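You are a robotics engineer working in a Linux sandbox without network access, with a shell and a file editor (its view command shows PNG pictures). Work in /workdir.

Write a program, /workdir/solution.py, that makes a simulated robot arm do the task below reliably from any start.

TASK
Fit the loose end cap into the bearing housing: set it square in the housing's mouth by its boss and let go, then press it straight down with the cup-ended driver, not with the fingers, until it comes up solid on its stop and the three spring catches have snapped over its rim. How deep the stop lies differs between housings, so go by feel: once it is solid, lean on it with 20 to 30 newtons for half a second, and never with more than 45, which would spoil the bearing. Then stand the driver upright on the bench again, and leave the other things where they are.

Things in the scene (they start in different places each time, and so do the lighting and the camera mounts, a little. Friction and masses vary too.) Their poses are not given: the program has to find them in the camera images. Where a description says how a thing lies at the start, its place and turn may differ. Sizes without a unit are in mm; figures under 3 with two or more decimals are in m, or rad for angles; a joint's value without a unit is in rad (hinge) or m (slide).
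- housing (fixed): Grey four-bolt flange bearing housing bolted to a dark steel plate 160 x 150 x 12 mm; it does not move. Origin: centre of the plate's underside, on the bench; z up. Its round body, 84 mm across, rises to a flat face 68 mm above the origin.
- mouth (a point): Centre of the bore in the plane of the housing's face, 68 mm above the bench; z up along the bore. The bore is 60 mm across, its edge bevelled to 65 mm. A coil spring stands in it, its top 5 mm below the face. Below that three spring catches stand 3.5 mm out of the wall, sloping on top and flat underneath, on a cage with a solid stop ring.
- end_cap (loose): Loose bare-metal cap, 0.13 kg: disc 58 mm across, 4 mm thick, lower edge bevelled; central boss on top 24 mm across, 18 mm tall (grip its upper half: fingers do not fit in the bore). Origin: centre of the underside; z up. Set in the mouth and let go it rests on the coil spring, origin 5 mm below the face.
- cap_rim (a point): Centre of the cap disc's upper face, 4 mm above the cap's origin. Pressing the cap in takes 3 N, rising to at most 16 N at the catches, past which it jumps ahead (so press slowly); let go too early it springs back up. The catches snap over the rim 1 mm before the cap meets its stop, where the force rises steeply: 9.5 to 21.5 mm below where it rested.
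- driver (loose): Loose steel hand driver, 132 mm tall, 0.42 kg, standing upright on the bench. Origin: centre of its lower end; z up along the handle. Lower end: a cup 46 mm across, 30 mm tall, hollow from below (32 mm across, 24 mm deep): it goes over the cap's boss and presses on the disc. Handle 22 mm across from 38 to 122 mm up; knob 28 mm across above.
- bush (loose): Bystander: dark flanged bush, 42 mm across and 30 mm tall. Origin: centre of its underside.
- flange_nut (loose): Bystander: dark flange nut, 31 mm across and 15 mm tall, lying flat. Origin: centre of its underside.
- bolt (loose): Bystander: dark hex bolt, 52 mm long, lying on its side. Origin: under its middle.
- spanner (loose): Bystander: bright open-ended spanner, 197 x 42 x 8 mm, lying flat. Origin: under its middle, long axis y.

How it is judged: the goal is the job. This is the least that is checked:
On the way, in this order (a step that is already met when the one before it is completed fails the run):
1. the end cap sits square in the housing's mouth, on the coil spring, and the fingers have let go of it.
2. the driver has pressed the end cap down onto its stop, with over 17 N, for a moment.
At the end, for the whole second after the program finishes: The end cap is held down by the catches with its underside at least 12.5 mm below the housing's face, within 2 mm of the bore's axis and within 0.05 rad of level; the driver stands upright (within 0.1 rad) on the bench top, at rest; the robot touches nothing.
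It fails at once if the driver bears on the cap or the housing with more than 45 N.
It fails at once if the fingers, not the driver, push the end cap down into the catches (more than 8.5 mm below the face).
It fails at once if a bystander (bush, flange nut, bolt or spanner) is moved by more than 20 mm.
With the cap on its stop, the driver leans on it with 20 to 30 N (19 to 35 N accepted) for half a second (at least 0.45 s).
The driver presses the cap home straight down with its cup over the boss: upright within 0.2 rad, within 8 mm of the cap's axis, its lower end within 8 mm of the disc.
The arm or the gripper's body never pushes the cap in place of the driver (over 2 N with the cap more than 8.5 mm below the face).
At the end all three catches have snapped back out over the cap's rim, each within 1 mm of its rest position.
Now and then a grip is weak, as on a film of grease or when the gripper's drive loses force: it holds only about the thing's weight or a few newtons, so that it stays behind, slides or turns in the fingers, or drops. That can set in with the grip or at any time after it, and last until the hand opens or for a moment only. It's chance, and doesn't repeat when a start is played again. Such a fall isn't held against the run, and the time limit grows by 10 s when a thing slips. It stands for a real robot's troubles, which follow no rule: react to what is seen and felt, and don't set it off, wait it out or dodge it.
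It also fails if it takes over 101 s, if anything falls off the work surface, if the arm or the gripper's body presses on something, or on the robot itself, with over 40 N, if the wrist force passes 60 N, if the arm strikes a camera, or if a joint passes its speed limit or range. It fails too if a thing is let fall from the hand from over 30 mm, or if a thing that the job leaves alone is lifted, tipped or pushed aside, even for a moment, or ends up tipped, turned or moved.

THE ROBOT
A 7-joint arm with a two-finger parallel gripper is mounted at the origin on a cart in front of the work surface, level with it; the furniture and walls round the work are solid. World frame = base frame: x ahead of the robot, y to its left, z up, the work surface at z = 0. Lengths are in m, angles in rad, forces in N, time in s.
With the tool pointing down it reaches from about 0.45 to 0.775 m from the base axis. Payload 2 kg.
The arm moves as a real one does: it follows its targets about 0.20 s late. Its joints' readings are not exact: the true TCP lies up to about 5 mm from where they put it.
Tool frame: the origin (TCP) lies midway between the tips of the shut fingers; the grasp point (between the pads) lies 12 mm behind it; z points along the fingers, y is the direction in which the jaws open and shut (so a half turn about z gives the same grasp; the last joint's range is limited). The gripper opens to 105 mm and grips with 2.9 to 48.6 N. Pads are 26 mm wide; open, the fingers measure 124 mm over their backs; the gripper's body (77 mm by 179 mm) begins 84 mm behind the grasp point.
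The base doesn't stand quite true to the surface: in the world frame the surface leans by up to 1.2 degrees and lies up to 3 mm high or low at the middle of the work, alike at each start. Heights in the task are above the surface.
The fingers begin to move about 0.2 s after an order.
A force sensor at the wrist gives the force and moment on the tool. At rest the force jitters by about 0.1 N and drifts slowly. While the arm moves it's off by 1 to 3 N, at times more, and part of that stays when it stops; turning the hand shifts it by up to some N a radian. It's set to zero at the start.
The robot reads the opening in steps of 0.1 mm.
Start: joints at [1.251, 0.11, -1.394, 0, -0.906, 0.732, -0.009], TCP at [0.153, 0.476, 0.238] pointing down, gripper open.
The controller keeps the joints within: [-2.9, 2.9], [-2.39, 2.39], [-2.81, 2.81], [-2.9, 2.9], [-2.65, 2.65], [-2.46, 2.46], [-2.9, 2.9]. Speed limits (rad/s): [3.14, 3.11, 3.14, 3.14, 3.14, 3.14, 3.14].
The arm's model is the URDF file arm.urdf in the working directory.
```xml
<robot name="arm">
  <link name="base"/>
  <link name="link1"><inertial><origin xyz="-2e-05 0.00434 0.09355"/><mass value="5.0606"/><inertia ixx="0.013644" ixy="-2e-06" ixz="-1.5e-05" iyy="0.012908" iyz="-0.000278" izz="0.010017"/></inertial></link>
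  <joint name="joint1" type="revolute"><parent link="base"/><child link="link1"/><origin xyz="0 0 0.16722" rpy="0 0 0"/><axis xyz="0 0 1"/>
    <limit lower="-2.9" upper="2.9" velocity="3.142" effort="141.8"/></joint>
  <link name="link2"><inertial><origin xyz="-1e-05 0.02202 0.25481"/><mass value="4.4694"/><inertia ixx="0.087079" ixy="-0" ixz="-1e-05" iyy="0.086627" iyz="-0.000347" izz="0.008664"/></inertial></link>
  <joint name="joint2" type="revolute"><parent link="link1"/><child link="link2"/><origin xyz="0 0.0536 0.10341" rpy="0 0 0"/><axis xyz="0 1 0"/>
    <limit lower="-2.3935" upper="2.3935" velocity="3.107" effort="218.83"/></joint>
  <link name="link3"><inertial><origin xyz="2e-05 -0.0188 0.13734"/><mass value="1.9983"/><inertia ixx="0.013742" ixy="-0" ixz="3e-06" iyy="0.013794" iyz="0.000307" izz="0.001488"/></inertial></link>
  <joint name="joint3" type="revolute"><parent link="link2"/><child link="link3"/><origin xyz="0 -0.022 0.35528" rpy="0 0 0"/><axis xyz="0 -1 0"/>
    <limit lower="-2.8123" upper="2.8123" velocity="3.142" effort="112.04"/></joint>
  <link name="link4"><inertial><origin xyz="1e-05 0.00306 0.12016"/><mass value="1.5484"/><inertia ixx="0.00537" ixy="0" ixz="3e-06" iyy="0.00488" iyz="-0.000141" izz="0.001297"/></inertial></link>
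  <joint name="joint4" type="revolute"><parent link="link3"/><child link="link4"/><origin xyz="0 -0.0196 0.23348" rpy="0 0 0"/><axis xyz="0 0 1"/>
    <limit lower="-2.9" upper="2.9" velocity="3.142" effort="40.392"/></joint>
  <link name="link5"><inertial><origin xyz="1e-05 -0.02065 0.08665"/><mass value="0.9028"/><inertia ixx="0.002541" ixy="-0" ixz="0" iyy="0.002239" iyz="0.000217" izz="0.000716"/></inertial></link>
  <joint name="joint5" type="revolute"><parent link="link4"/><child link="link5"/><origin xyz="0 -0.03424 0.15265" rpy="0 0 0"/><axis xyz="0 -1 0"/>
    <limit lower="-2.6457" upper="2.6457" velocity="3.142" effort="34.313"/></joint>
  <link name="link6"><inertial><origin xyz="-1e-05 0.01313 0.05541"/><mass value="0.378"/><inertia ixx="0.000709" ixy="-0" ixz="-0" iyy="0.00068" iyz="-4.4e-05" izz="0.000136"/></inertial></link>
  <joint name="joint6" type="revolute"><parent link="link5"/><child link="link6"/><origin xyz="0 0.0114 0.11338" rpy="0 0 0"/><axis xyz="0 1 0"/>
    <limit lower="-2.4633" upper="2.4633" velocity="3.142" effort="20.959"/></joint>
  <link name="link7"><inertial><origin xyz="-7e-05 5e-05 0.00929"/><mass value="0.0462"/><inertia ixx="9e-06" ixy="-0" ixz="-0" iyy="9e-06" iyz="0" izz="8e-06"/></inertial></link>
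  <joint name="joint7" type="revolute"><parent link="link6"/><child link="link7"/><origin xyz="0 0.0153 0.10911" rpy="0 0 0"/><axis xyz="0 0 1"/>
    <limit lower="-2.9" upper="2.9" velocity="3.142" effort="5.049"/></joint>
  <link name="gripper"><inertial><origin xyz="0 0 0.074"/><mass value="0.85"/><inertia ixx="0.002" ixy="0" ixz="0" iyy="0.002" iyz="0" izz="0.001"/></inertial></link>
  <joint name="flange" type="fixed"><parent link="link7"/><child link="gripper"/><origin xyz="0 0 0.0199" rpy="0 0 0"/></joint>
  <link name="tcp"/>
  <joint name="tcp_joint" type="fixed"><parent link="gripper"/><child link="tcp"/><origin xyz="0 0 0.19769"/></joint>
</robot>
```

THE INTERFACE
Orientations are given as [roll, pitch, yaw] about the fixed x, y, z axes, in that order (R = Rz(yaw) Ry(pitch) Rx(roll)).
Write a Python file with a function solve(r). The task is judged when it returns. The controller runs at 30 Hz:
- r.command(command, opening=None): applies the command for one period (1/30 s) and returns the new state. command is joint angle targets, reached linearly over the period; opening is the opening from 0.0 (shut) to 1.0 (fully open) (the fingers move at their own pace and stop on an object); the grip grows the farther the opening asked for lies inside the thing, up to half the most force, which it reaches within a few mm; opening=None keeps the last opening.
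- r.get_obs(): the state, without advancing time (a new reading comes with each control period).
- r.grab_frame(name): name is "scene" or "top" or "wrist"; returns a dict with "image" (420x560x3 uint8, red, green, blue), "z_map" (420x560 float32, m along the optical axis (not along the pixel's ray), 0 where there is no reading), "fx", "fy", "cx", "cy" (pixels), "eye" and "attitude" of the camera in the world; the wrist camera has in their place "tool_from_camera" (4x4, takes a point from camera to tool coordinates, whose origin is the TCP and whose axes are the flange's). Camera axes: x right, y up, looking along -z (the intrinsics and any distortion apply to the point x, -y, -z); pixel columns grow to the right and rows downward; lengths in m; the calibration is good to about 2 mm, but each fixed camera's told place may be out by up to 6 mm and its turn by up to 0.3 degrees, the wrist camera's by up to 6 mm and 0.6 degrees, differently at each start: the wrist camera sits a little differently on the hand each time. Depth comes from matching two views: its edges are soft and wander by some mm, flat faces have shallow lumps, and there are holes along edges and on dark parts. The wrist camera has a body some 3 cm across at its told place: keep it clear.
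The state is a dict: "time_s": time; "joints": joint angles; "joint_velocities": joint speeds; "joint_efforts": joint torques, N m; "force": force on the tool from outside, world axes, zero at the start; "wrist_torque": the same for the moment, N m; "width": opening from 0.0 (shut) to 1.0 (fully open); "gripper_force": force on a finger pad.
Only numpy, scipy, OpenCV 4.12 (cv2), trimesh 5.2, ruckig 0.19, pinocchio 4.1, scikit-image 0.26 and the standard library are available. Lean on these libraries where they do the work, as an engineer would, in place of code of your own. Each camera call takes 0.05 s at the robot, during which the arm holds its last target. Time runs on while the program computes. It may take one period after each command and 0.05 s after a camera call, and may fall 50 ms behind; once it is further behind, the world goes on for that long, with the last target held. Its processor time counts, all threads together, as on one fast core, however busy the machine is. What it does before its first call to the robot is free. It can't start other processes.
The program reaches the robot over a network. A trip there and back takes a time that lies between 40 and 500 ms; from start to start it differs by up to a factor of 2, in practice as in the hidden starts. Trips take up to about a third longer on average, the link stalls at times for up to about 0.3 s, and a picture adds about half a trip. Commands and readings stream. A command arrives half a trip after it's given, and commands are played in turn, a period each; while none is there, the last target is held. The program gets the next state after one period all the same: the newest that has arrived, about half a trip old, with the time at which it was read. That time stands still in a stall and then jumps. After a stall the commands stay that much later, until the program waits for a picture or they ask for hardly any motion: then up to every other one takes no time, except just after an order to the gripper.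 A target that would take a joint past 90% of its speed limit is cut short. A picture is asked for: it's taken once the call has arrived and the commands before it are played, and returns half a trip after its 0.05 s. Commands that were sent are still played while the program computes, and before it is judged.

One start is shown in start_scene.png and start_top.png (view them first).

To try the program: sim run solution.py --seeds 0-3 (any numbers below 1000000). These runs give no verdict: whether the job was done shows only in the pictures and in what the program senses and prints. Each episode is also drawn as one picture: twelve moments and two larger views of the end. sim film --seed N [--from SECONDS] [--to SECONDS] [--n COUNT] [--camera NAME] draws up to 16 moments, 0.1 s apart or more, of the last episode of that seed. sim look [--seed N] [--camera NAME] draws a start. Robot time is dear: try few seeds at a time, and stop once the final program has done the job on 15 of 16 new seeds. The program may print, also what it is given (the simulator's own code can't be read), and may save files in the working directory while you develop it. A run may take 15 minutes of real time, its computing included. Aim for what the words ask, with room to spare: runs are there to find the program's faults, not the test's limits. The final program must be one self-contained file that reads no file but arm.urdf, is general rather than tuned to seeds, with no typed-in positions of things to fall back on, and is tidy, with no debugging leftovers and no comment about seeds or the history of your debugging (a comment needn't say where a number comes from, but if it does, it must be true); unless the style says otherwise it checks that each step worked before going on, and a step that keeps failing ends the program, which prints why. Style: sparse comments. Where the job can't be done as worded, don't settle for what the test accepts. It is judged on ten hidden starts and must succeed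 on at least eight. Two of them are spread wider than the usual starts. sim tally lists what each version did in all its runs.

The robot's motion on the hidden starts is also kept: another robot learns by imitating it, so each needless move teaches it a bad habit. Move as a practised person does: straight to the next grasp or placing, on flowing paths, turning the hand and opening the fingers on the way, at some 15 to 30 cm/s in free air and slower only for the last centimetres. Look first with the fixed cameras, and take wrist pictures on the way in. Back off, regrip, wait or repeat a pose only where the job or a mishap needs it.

View /workdir/start_scene.png

View /workdir/start_top.png

```bash
cd /workdir; ls -la; sim --help; cat arm.urdf | head -5; nproc; python -V
```

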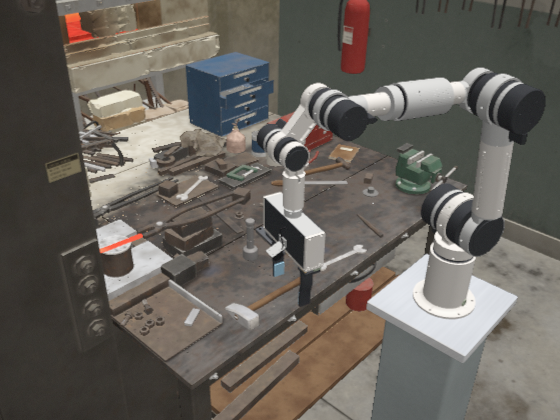

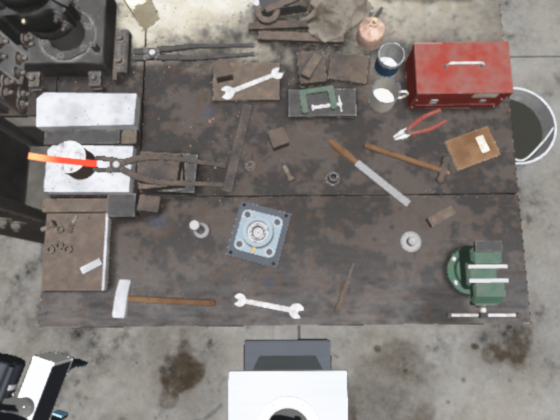

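```text
total 648
drwxr-xr-x  3 agent agent   4096 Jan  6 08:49 .
drwxr-xr-x 23 root  root    4096 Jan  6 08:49 ..
-rw-r--r--  1 agent agent   3462 Jan  1  1970 arm.urdf
drwxr-xr-x  2 agent agent   4096 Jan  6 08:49 pics
-rw-r--r--  1 agent agent 346094 Jan  1  1970 start_scene.png
-rw-r--r--  1 agent agent 298517 Jan  1  1970 start_top.png
usage: sim [-h] {run,look,film,tally} ...

positional arguments:
  {run,look,film,tally}

options:
  -h, --help            show this help message and exit
<robot name="arm">
  <link name="base"/>
  <link name="link1"><inertial><origin xyz="-2e-05 0.00434 0.09355"/><mass value="5.0606"/><inertia ixx="0.013644" ixy="-2e-06" ixz="-1.5e-05" iyy="0.012908" iyz="-0.000278" izz="0.010017"/></inertial></link>
  <joint name="joint1" type="revolute"><parent link="base"/><child link="link1"/><origin xyz="0 0 0.16722" rpy="0 0 0"/><axis xyz="0 0 1"/>
    <limit lower="-2.9" upper="2.9" velocity="3.142" effort="141.8"/></joint>
4
Python 3.13.15
```

```bash
cd /workdir; for c in run look film tally; do sim $c --help; done; ls pics; sim tally
```

```bash
cd /workdir; for s in 1 2 3 4 5 6; do sim look --seed $s --camera top; done; sim look --seed 1 --camera wrist; ls pics
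```

```text
usage: sim run [-h] [--seeds SEEDS] [--film] program

positional arguments:
  program

options:
  -h, --help     show this help message and exit
  --seeds SEEDS
  --film
usage: sim look [-h] [--seed SEED] [--camera CAMERA]

options:
  -h, --help       show this help message and exit
  --seed SEED
  --camera CAMERA
usage: sim film [-h] [--seed SEED] [--from START] [--to STOP] [--n N]
                [--camera CAMERA]

options:
  -h, --help       show this help message and exit
  --seed SEED
  --from START
  --to STOP
  --n N
  --camera CAMERA
usage: sim tally [-h] [program]

positional arguments:
  program

options:
  -h, --help  show this help message and exit
no runs yet
```

```text
picture: /workdir/pics/look_1.png
picture: /workdir/pics/look_2.png
picture: /workdir/pics/look_3.png
picture: /workdir/pics/look_4.png
picture: /workdir/pics/look_5.png
picture: /workdir/pics/look_6.png
picture: /workdir/pics/look_7.png
look_1.png
look_2.png
look_3.png
look_4.png
look_5.png
look_6.png
look_7.png
```

```bash
cd /workdir; python -c "
import cv2,numpy as np
im=[cv2.imread(f'pics/look_{i}.png') for i in range(1,8)]
print([i.shape for i in im])
cv2.imwrite('m.png',np.vstack([np.hstack(im[0:3]),np.hstack(im[3:6])]))"
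```

View /workdir/m.png

View /workdir/pics/look_7.png

```text
[(420, 560, 3), (420, 560, 3), (420, 560, 3), (420, 560, 3), (420, 560, 3), (420, 560, 3), (420, 560, 3)]
```

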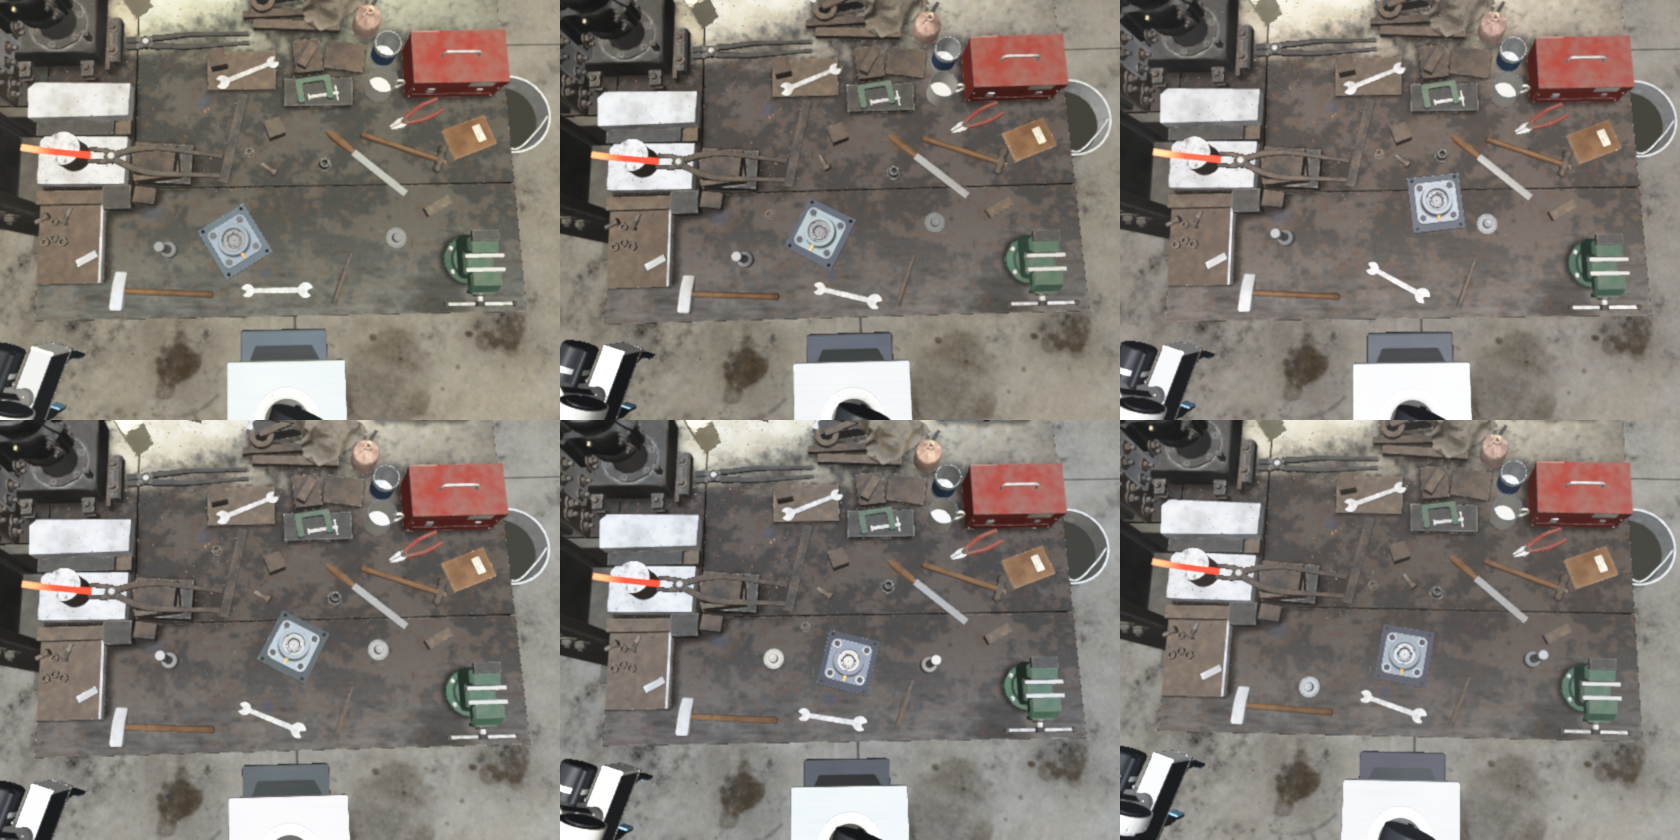

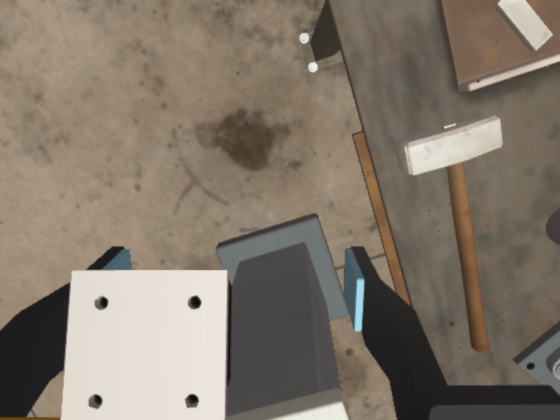

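```bash
cd /workdir; mkdir -p data; cat > probe.py <<'E'
import pickle,time,numpy as np,glob
def solve(r):
    out={}
    s=r.get_obs(); print(s)
    for n in ("top","scene","wrist"):
        out[n]=r.grab_frame(n); print(n,r.get_obs()["time_s"],{k:v for k,v in out[n].items() if k not in("image","z_map")})
    out["s"]=s
    pickle.dump(out,open("data/p%d.pkl"%len(glob.glob("data/p*.pkl")),"wb"))
E
sim run probe.py --seeds 1-3; ls data
```

```text
seed 1: ran (1.97 s)
  peaks (forces smoothed over 0.04 s; joint_speed as a share of its limit): {'wrist_N': 0.01, 'joint_speed': 0.0}
  printed:
    {'time_s': 0.0, 'joints': array([ 1.25108857e+00,  1.10680669e-01, -1.39455878e+00,  6.58610404e-05,
           -9.06099989e-01,  7.31700566e-01, -8.90077704e-03]), 'joint_velocities': array([-0.00324754, -0.0001712 ,  0.0036469 ,  0.0031648 ,  0.0031664 ,
            0.00307377,  0.00170139]), 'joint_efforts': array([ 3.50136681e-01, -2.15288391e+01,  1.76105192e+01, -4.73304510e-01,
            1.45796898e+00,  7.36269846e-03,  8.67794275e-03]), 'force': array([0., 0., 0.]), 'wrist_torque': array([ 0.00464233, -0.01062143,  0.00314246]), 'gripper_force': 0.0, 'width': 0.9994295493439819}
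    top 0.1583 {'fx': 484.0924750380495, 'fy': 484.0924750380495, 'cx': 282.0571815292042, 'cy': 208.08156056967, 'eye': array([0.33004107, 0.00862051, 1.35771826]), 'attitude': array([ 0.17233773,  0.00345813, -1.58989471])}
    scene 0.3833 {'fx': 574.8050440386698, 'fy': 574.8050440386698, 'cx': 285.0964527124901, 'cy': 207.3545242639762, 'eye': array([-0.48423012,  1.2418522 ,  1.02858782]), 'attitude': array([ 1.03476938,  0.02278979, -2.42632236])}
    wrist 0.6083 {'fx': 388.16717131003895, 'fy': 388.16717131003895, 'cx': 286.2329196202217, 'cy': 203.74039843480423, 'tool_from_camera': array([[-1.18388059e-03, -9.60509754e-01, -2.78243798e-01,
            -8.19146472e-02],
           [-9.99999299e-01,  1.14043642e-03,  3.17992530e-04,
            -2.02869001e-02],
           [ 1.18844351e-05,  2.78243979e-01, -9.60510431e-01,
            -1.77464022e-01],
           [ 0.00000000e+00,  0.00000000e+00,  0.00000000e+00,
             1.00000000e+00]])}
seed 2: ran (2.13 s)
  peaks (forces smoothed over 0.04 s; joint_speed as a share of its limit): {'wrist_N': 0.01, 'joint_speed': 0.0}
  printed:
    {'time_s': 0.0, 'joints': array([ 1.25109098e+00,  1.10680730e-01, -1.39455763e+00,  6.74803899e-05,
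           -9.06101942e-01,  7.31702006e-01, -8.89958077e-03]), 'joint_velocities': array([ 0.00231099,  0.0013302 ,  0.0018391 , -0.00283397,  0.00270186,
            0.0011537 ,  0.00053818]), 'joint_efforts': array([ 3.48645992e-01, -2.15378155e+01,  1.75959031e+01, -4.85052443e-01,
            1.45193680e+00,  4.27044267e-03, -1.74688855e-03]), 'force': array([0., 0., 0.]), 'wrist_torque': array([ 0.00116915,  0.00609955, -0.00332204]), 'gripper_force': 0.0, 'width': 0.9994295493439819}
    top 0.25 {'fx': 484.0924750380495, 'fy': 484.0924750380495, 'cx': 282.0571815292042, 'cy': 208.08156056967, 'eye': array([3.15802318e-01, 8.98980907e-04, 1.38628630e+00]), 'attitude': array([ 0.1919742 ,  0.01527235, -1.59963609])}
    scene 0.4917 {'fx': 574.8050440386698, 'fy': 574.8050440386698, 'cx': 285.0964527124901, 'cy': 207.3545242639762, 'eye': array([-0.50516706,  1.22312848,  1.03401116]), 'attitude': array([ 1.03165522,  0.01659123, -2.43096728])}
    wrist 0.7583 {'fx': 388.16717131003895, 'fy': 388.16717131003895, 'cx': 286.2329196202217, 'cy': 203.74039843480423, 'tool_from_camera': array([[-1.18388059e-03, -9.60509754e-01, -2.78243798e-01,
            -8.19156329e-02],
           [-9.99999299e-01,  1.14043642e-03,  3.17992530e-04,
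            -2.02907351e-02],
           [ 1.18844351e-05,  2.78243979e-01, -9.60510431e-01,
            -1.77464542e-01],
           [ 0.00000000e+00,  0.00000000e+00,  0.00000000e+00,
             1.00000000e+00]])}
seed 3: ran (1.9 s)
  peaks (forces smoothed over 0.04 s; joint_speed as a share of its limit): {'wrist_N': 0.01, 'joint_speed': 0.0}
  printed:
    {'time_s': 0.0, 'joints': array([ 1.25108924e+00,  1.10680407e-01, -1.39455942e+00,  6.72763993e-05,
           -9.06097573e-01,  7.31699620e-01, -8.89901475e-03]), 'joint_velocities': array([ 3.46738144e-04,  2.07288428e-03, -1.15863164e-03, -1.95781515e-03,
            8.78747797e-04, -2.07221913e-03,  4.74518619e-05]), 'joint_efforts': array([ 3.58574616e-01, -2.15336393e+01,  1.76010088e+01, -4.93983493e-01,
            1.45168255e+00,  9.94664266e-03,  1.07189421e-02]), 'force': array([0., 0., 0.]), 'wrist_torque': array([-0.00308967, -0.0042952 , -0.00656811]), 'gripper_force': 0.0, 'width': 0.9994295493439819}
    top 0.1583 {'fx': 484.0924750380495, 'fy': 484.0924750380495, 'cx': 282.0571815292042, 'cy': 208.08156056967, 'eye': array([3.31140623e-01, 5.06797663e-04, 1.38147236e+00]), 'attitude': array([ 0.17941535,  0.01184875, -1.58300111])}
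    scene 0.3667 {'fx': 574.8050440386698, 'fy': 574.8050440386698, 'cx': 285.0964527124901, 'cy': 207.3545242639762, 'eye': array([-0.49569212,  1.23477451,  1.03852431]), 'attitude': array([ 1.03798078e+00, -2.23388910e-03, -2.41711755e+00])}
    wrist 0.5583 {'fx': 388.16717131003895, 'fy': 388.16717131003895, 'cx': 286.2329196202217, 'cy': 203.74039843480423, 'tool_from_camera': array([[-1.18388059e-03, -9.60509754e-01, -2.78243798e-01,
            -8.19153000e-02],
           [-9.99999299e-01,  1.14043642e-03,  3.17992530e-04,
            -2.02894415e-02],
           [ 1.18844351e-05,  2.78243979e-01, -9.60510431e-01,
            -1.77464360e-01],
           [ 0.00000000e+00,  0.00000000e+00,  0.00000000e+00,
             1.00000000e+00]])}
3 run
p0.pkl
p1.pkl
p2.pkl
```

```bash
cd /workdir; cat > viz.py <<'E'
import pickle,numpy as np,cv2
from scipy.spatial.transform import Rotation as Ro
def cloud(f,T=None):
    z=f['z_map'];v,u=np.indices(z.shape)
    P=np.stack([(u-f['cx'])/f['fx']*z,-(v-f['cy'])/f['fy']*z,-z],-1)
    if T is None: return P@Ro.from_euler('xyz',f['attitude']).as_matrix().T+f['eye']
    return P@T[:3,:3].T+T[:3,3]
def col(h,lo,hi,ok):
    c=cv2.applyColorMap(np.clip((h-lo)/(hi-lo)*255,0,255).astype(np.uint8),cv2.COLORMAP_TURBO);c[~ok]=0;return c
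if __name__=="__main__":
    rows=[]
    for i in range(3):
        d=pickle.load(open(f'data/p{i}.pkl','rb'));f=d['top'];P=cloud(f)
        a=f['image'][140:330,120:470,::-1];b=col(P[...,2],-.02,.14,f['z_map']>0)[140:330,120:470]
        rows.append(cv2.resize(np.hstack([a,b]),None,fx=2.6,fy=2.6,interpolation=cv2.INTER_NEAREST))
    cv2.imwrite('m.png',np.vstack(rows))
    f=d['scene'];P=cloud(f);w=d['wrist']
    cv2.imwrite('m2.png',np.vstack([np.hstack([f['image'][...,::-1],col(P[...,2],-.02,.14,f['z_map']>0)]),np.hstack([w['image'][...,::-1],col(w['z_map'],0,.6,w['z_map']>0)])]))
E
python viz.py
```

View /workdir/m.png

View /workdir/m2.png

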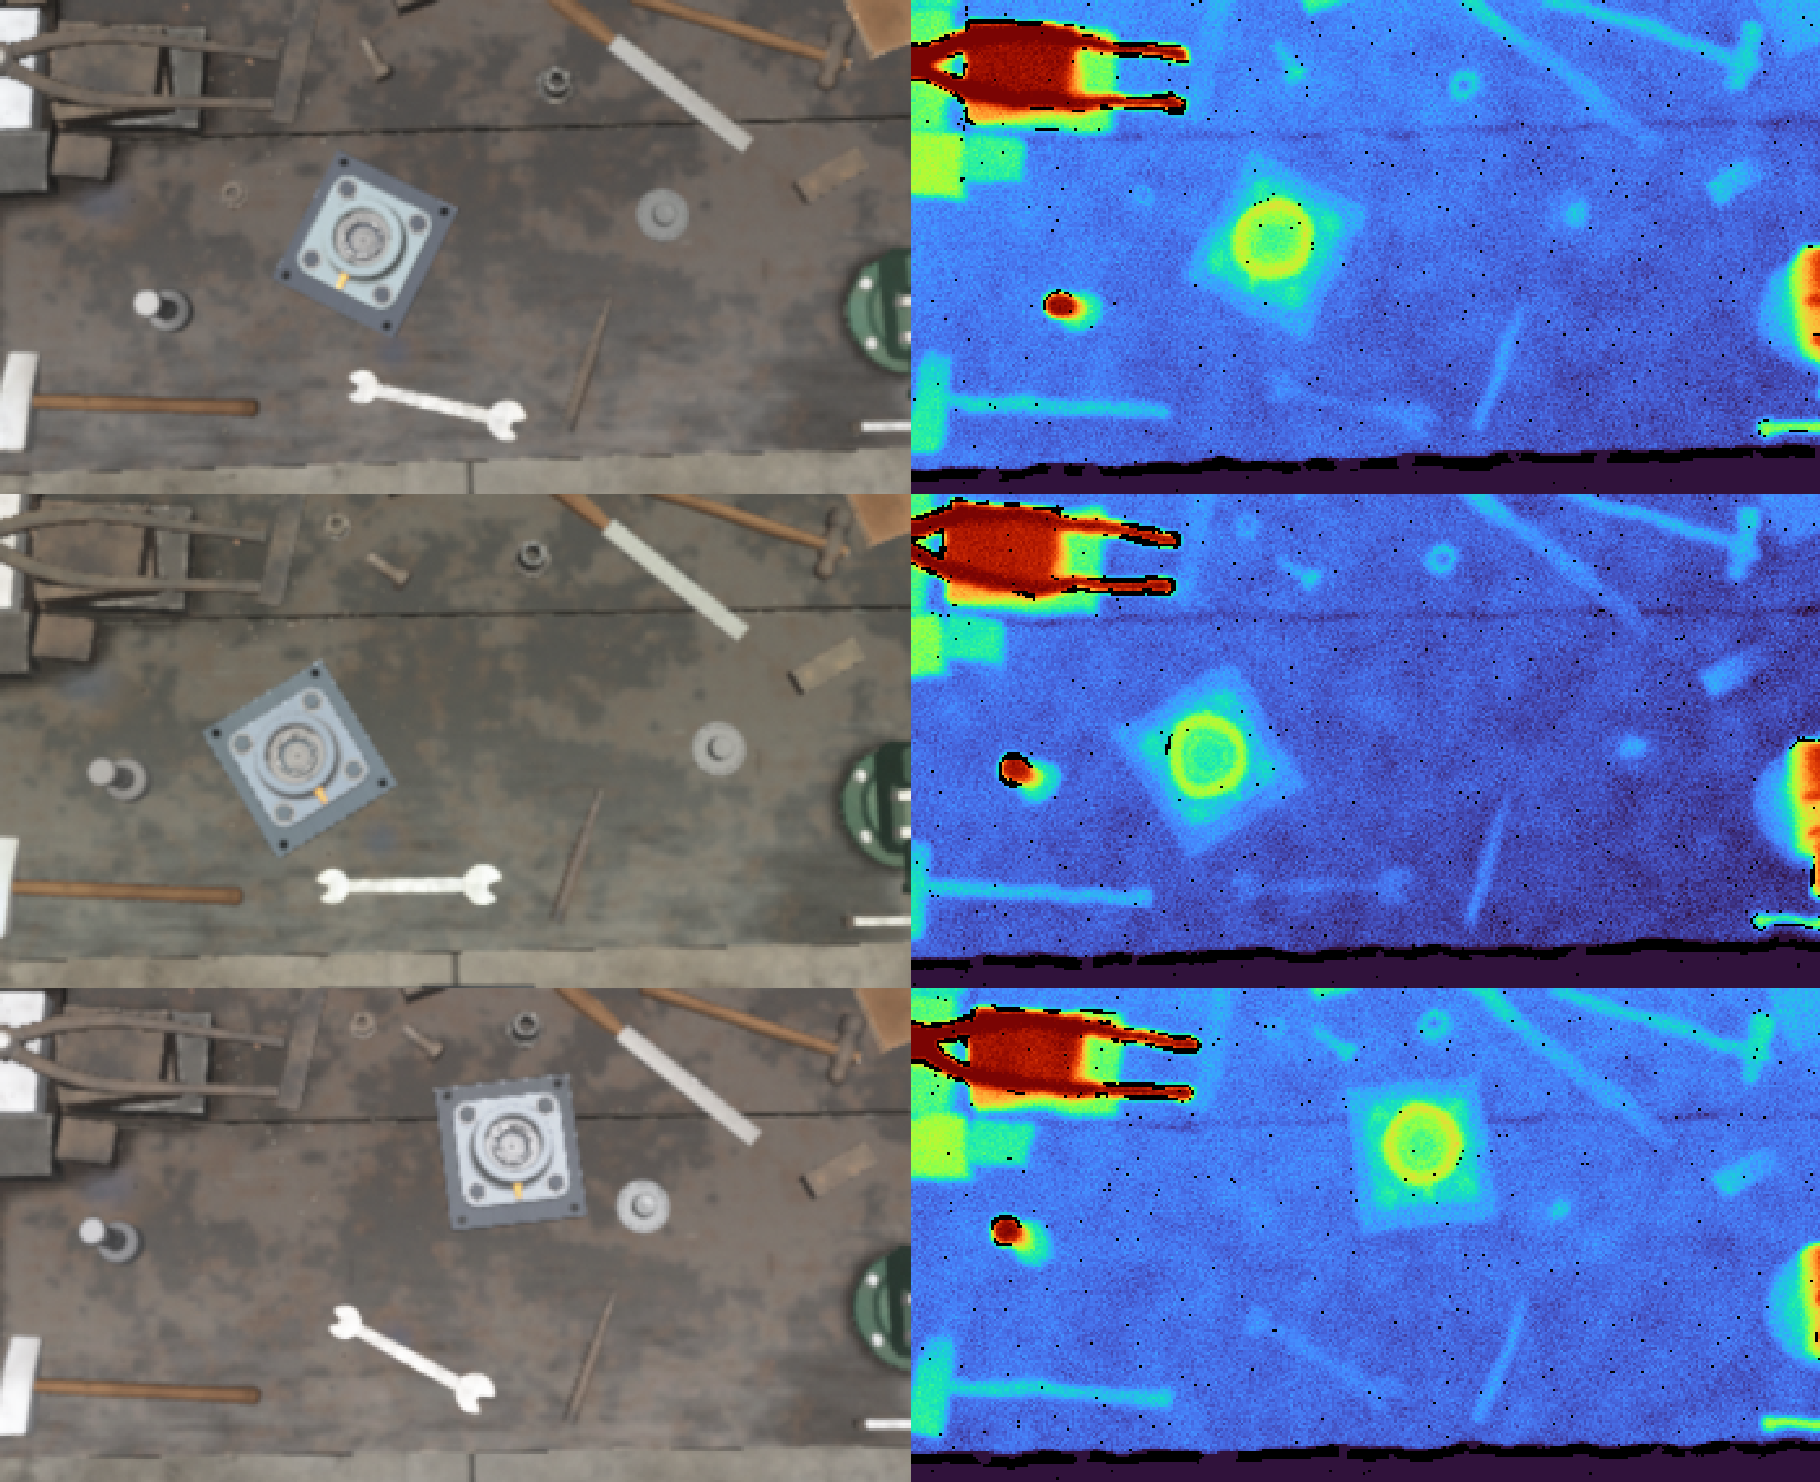

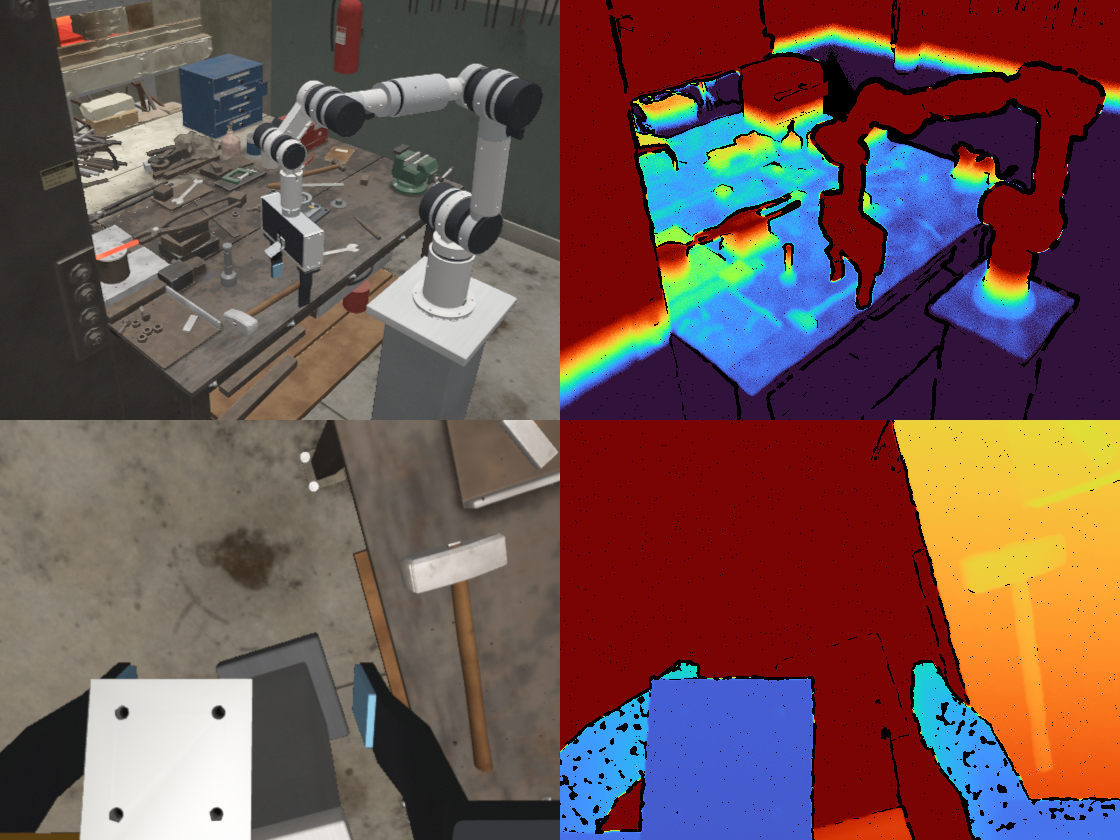

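```bash
cd /workdir; cat > v2.py <<'E'
from viz import *
rows=[]
for i in range(3):
    d=pickle.load(open(f'data/p{i}.pkl','rb'));w=d['wrist'];P=cloud(w,w['tool_from_camera'])
    im=w['image'][...,::-1];z=col(P[...,2],-.06,.01,w['z_map']>0)
    rows.append(cv2.resize(np.hstack([im[225:345,80:160],z[225:345,80:160],im[225:345,325:415],z[225:345,325:415]]),None,fx=4,fy=4,interpolation=cv2.INTER_NEAREST))
    hsv=cv2.cvtColor(w['image'],cv2.COLOR_RGB2HSV);m=(hsv[...,0]>90)&(hsv[...,0]<110)&(hsv[...,1]>80)&(hsv[...,2]>40)&(w['z_map']>0)&(w['z_map']<.21)
    for sg in (1,-1):
        Q=P[m&(P[...,1]*sg>0)];print(i,sg,len(Q),np.percentile(Q,[2,50,98],axis=0).round(4).tolist())
    m=(w['z_map']>0)&(w['z_map']<.08)&(w['image'].min(-1)>150);Q=P[m];print('plate',np.percentile(Q,[1,50,99],axis=0).round(4).tolist())
cv2.imwrite('m.png',np.vstack(rows))
E
python v2.py
```

View /workdir/m.png

```text
0 1 466 [[-0.0096, 0.0472, -0.0321], [-0.006, 0.0512, -0.0129], [0.0033, 0.0542, 0.0037]]
0 -1 1232 [[-0.0073, -0.0569, -0.0349], [0.0019, -0.0544, -0.0273], [0.0185, -0.0535, -0.0021]]
plate [[-0.0495, -0.0142, -0.1241], [-0.0385, -0.0011, -0.1191], [-0.0278, 0.0124, -0.1128]]
1 1 15 [[-0.0091, 0.0554, -0.0233], [-0.0081, 0.0558, -0.0157], [-0.0028, 0.0583, -0.0059]]
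1 -1 12 [[-0.005, -0.0518, -0.0352], [0.0111, -0.0494, -0.0346], [0.0127, -0.0491, -0.0332]]
plate [[-0.0516, -0.0098, -0.1261], [-0.0405, 0.0034, -0.1211], [-0.0298, 0.0171, -0.1145]]
2 1 161 [[-0.0228, 0.0379, -0.0447], [-0.0113, 0.052, -0.0127], [-0.0071, 0.055, -0.0035]]
2 -1 1258 [[-0.0122, -0.0562, -0.0375], [-0.003, -0.0536, -0.0301], [0.0145, -0.0527, -0.0018]]
plate [[-0.0544, -0.0142, -0.1281], [-0.0429, -0.0011, -0.1229], [-0.0318, 0.0125, -0.1161]]
```

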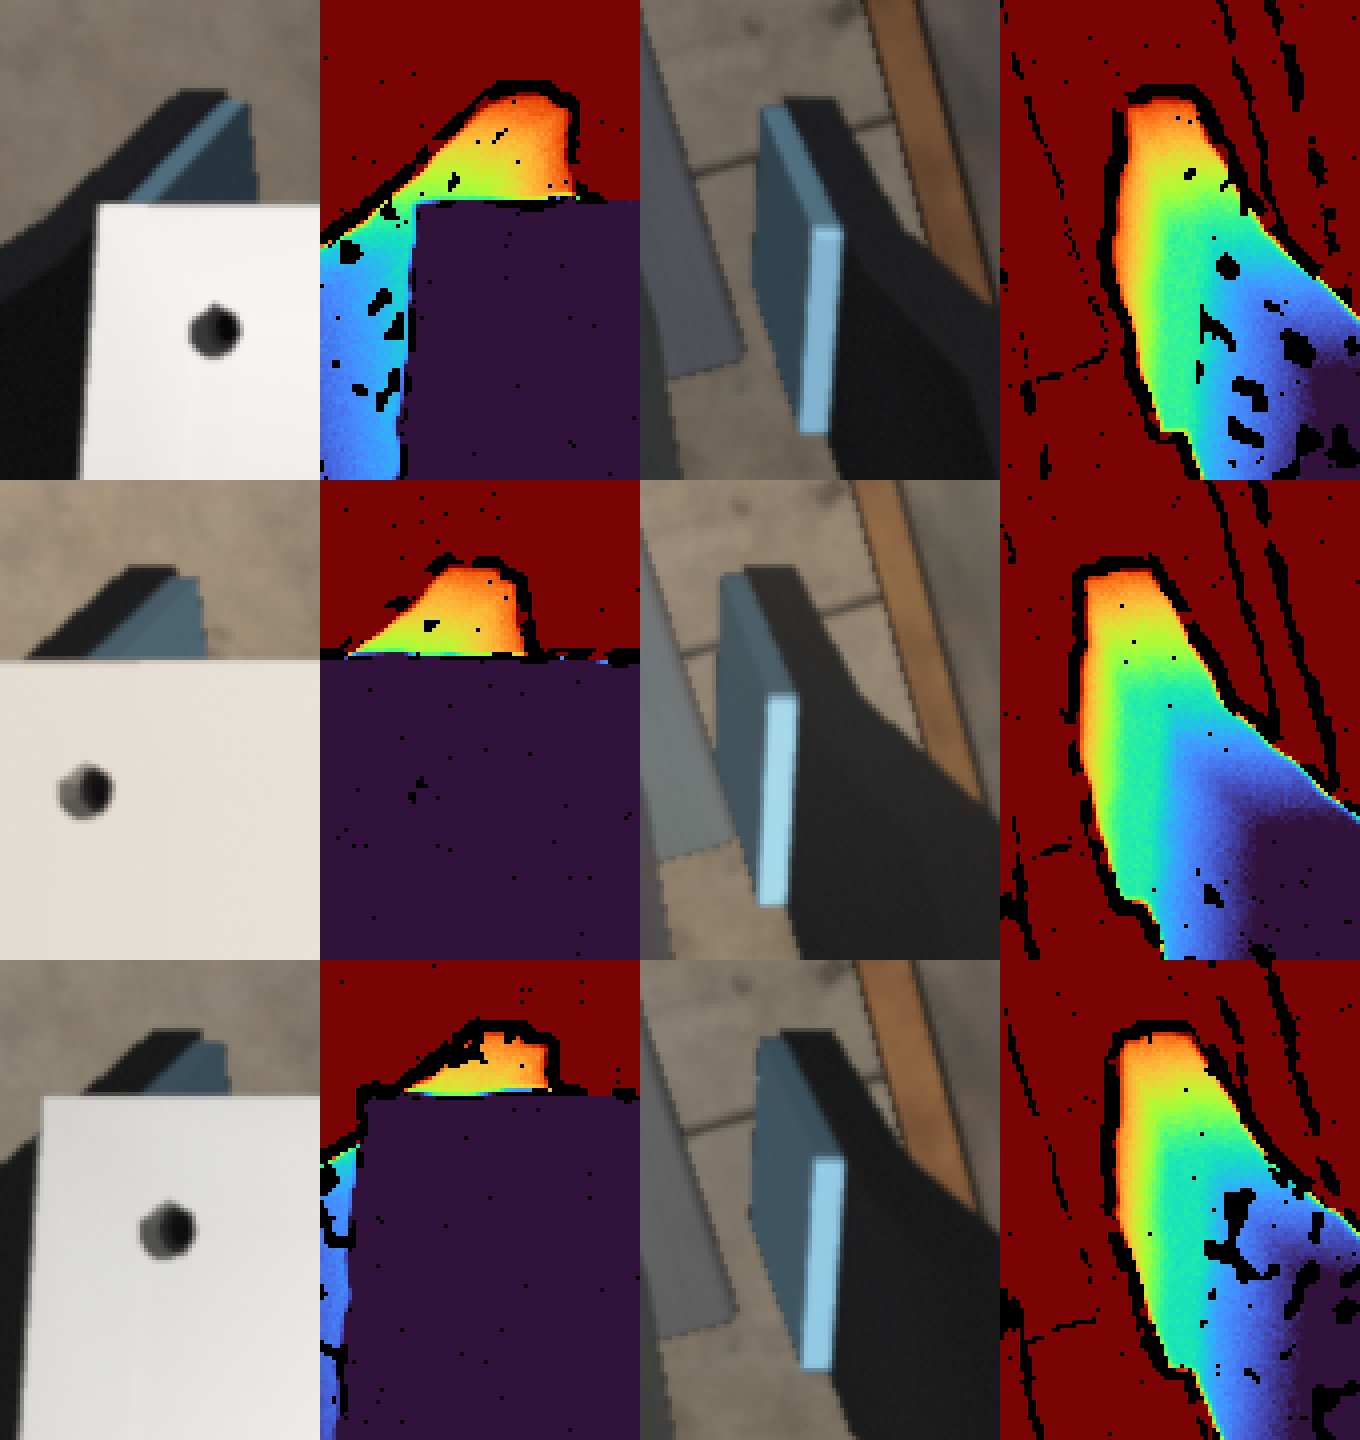

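```bash
cd /workdir; cat > t1.py <<'E'
from viz import *
import time
from scipy import ndimage as ndi
for i in range(3):
    d=pickle.load(open(f'data/p{i}.pkl','rb'));f=d['top'];P=cloud(f);ok=f['z_map']>0
    r=np.hypot(P[...,0],P[...,1])
    Q=P[ok&(r>.42)&(r<.85)&(P[...,0]>.35)&(abs(P[...,2])<.03)]
    A=np.c_[Q[:,:2],np.ones(len(Q))];k=np.ones(len(Q),bool)
    for t in (.012,.008,.005,.004,.004):
        c=np.linalg.lstsq(A[k],Q[k,2],rcond=None)[0];k=abs(A@c-Q[:,2])<t
    print(c,np.degrees(c[:2]),k.mean(),(A@c-Q[:,2])[k].std(), c@[.6,0,1])
    h=P[...,2]-(P[...,:2]@c[:2]+c[2])
    m=ok&(h>.05)&(r<.95)&(P[...,0]>.3)
    L,n=ndi.label(m)
    for j in range(1,n+1):
        k=L==j
        if k.sum()>15: print('  ',k.sum(),P[k].min(0).round(3),P[k].max(0).round(3),np.percentile(h[k],90).round(4))
    w=d['wrist'];Pw=cloud(w,w['tool_from_camera']);im=w['image'].astype(int)
    m=(im[...,2]-im[...,0]>35)&(im[...,2]>150)&(abs(Pw[...,1]+.054)<.012)&(w['z_map']>0)&(w['z_map']<.2)
    print('pad',m.sum(),Pw[m].mean(0).round(4),np.ptp(Pw[m],axis=0).round(4))
    Q=P[ok&(abs(h)<.006)&(abs(P[...,1])<.3)];print('edge',Q[:,0][Q[:,0]>.2].min())
E
python t1.py
```

```text
[ 0.0206657   0.01108511 -0.00794379] [1.18405754 0.63513017] 0.6249272776635768 0.0021317127342574955 0.0044556274560221786
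   79 [ 0.884 -0.313  0.058] [ 0.916 -0.247  0.075] 0.0639
   3635 [0.641 0.165 0.059] [0.767 0.633 0.159] 0.1364
   20 [0.62 0.46 0.06] [0.634 0.478 0.065] 0.0545
   309 [0.573 0.42  0.059] [0.634 0.494 0.07 ] 0.0561
   736 [0.54  0.696 0.062] [0.61  0.771 0.243] 0.1943
   508 [0.47  0.038 0.053] [0.554 0.122 0.076] 0.0676
   2354 [ 0.301 -0.577  0.045] [ 0.492 -0.462  0.15 ] 0.1393
   133 [0.432 0.277 0.055] [0.459 0.315 0.14 ] 0.1315
   28 [ 0.3   -0.578  0.051] [ 0.303 -0.536  0.072] 0.0796
   21 [ 0.3   -0.471  0.044] [ 0.303 -0.423  0.058] 0.0618
pad 361 [ 0.0048 -0.0554 -0.0332] [0.037  0.0048 0.0212]
edge 0.27895641542213184
[ 0.01446874  0.01244462 -0.00996351] [0.82899783 0.71302447] 0.6367585077209063 0.0021217724228871577 -0.001282262193598182
   69 [ 0.878 -0.306  0.049] [ 0.916 -0.246  0.065] 0.0628
   3740 [0.63  0.167 0.054] [0.759 0.638 0.155] 0.1358
   244 [0.566 0.429 0.054] [0.625 0.493 0.065] 0.0551
   475 [0.539 0.705 0.057] [0.6   0.769 0.181] 0.1531
   407 [0.429 0.102 0.048] [0.516 0.179 0.07 ] 0.0661
   2403 [ 0.3   -0.584  0.039] [ 0.486 -0.457  0.145] 0.1375
   121 [0.443 0.311 0.052] [0.465 0.344 0.136] 0.1313
pad 380 [ 0.0028 -0.0505 -0.0346] [0.0449 0.0089 0.033 ]
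edge 0.26815769873313444
[ 0.01615402  0.00571914 -0.00516807] [0.92555725 0.32768278] 0.6305684744590075 0.0021263021763825215 0.004524341635941722
   92 [ 0.881 -0.311  0.058] [ 0.914 -0.256  0.077] 0.065
   3698 [0.634 0.154 0.057] [0.767 0.629 0.154] 0.1358
   496 [ 0.55  -0.126  0.053] [ 0.639 -0.042  0.082] 0.0689
   342 [0.571 0.411 0.057] [0.632 0.486 0.068] 0.0572
   865 [0.532 0.69  0.058] [0.607 0.766 0.238] 0.2079
   123 [0.487 0.33  0.055] [0.51  0.376 0.141] 0.1325
   2321 [ 0.301 -0.582  0.048] [ 0.486 -0.47   0.151] 0.1396
pad 398 [-0.0004 -0.0546 -0.0363] [0.0386 0.0065 0.0244]
edge 0.27195066336852247
```

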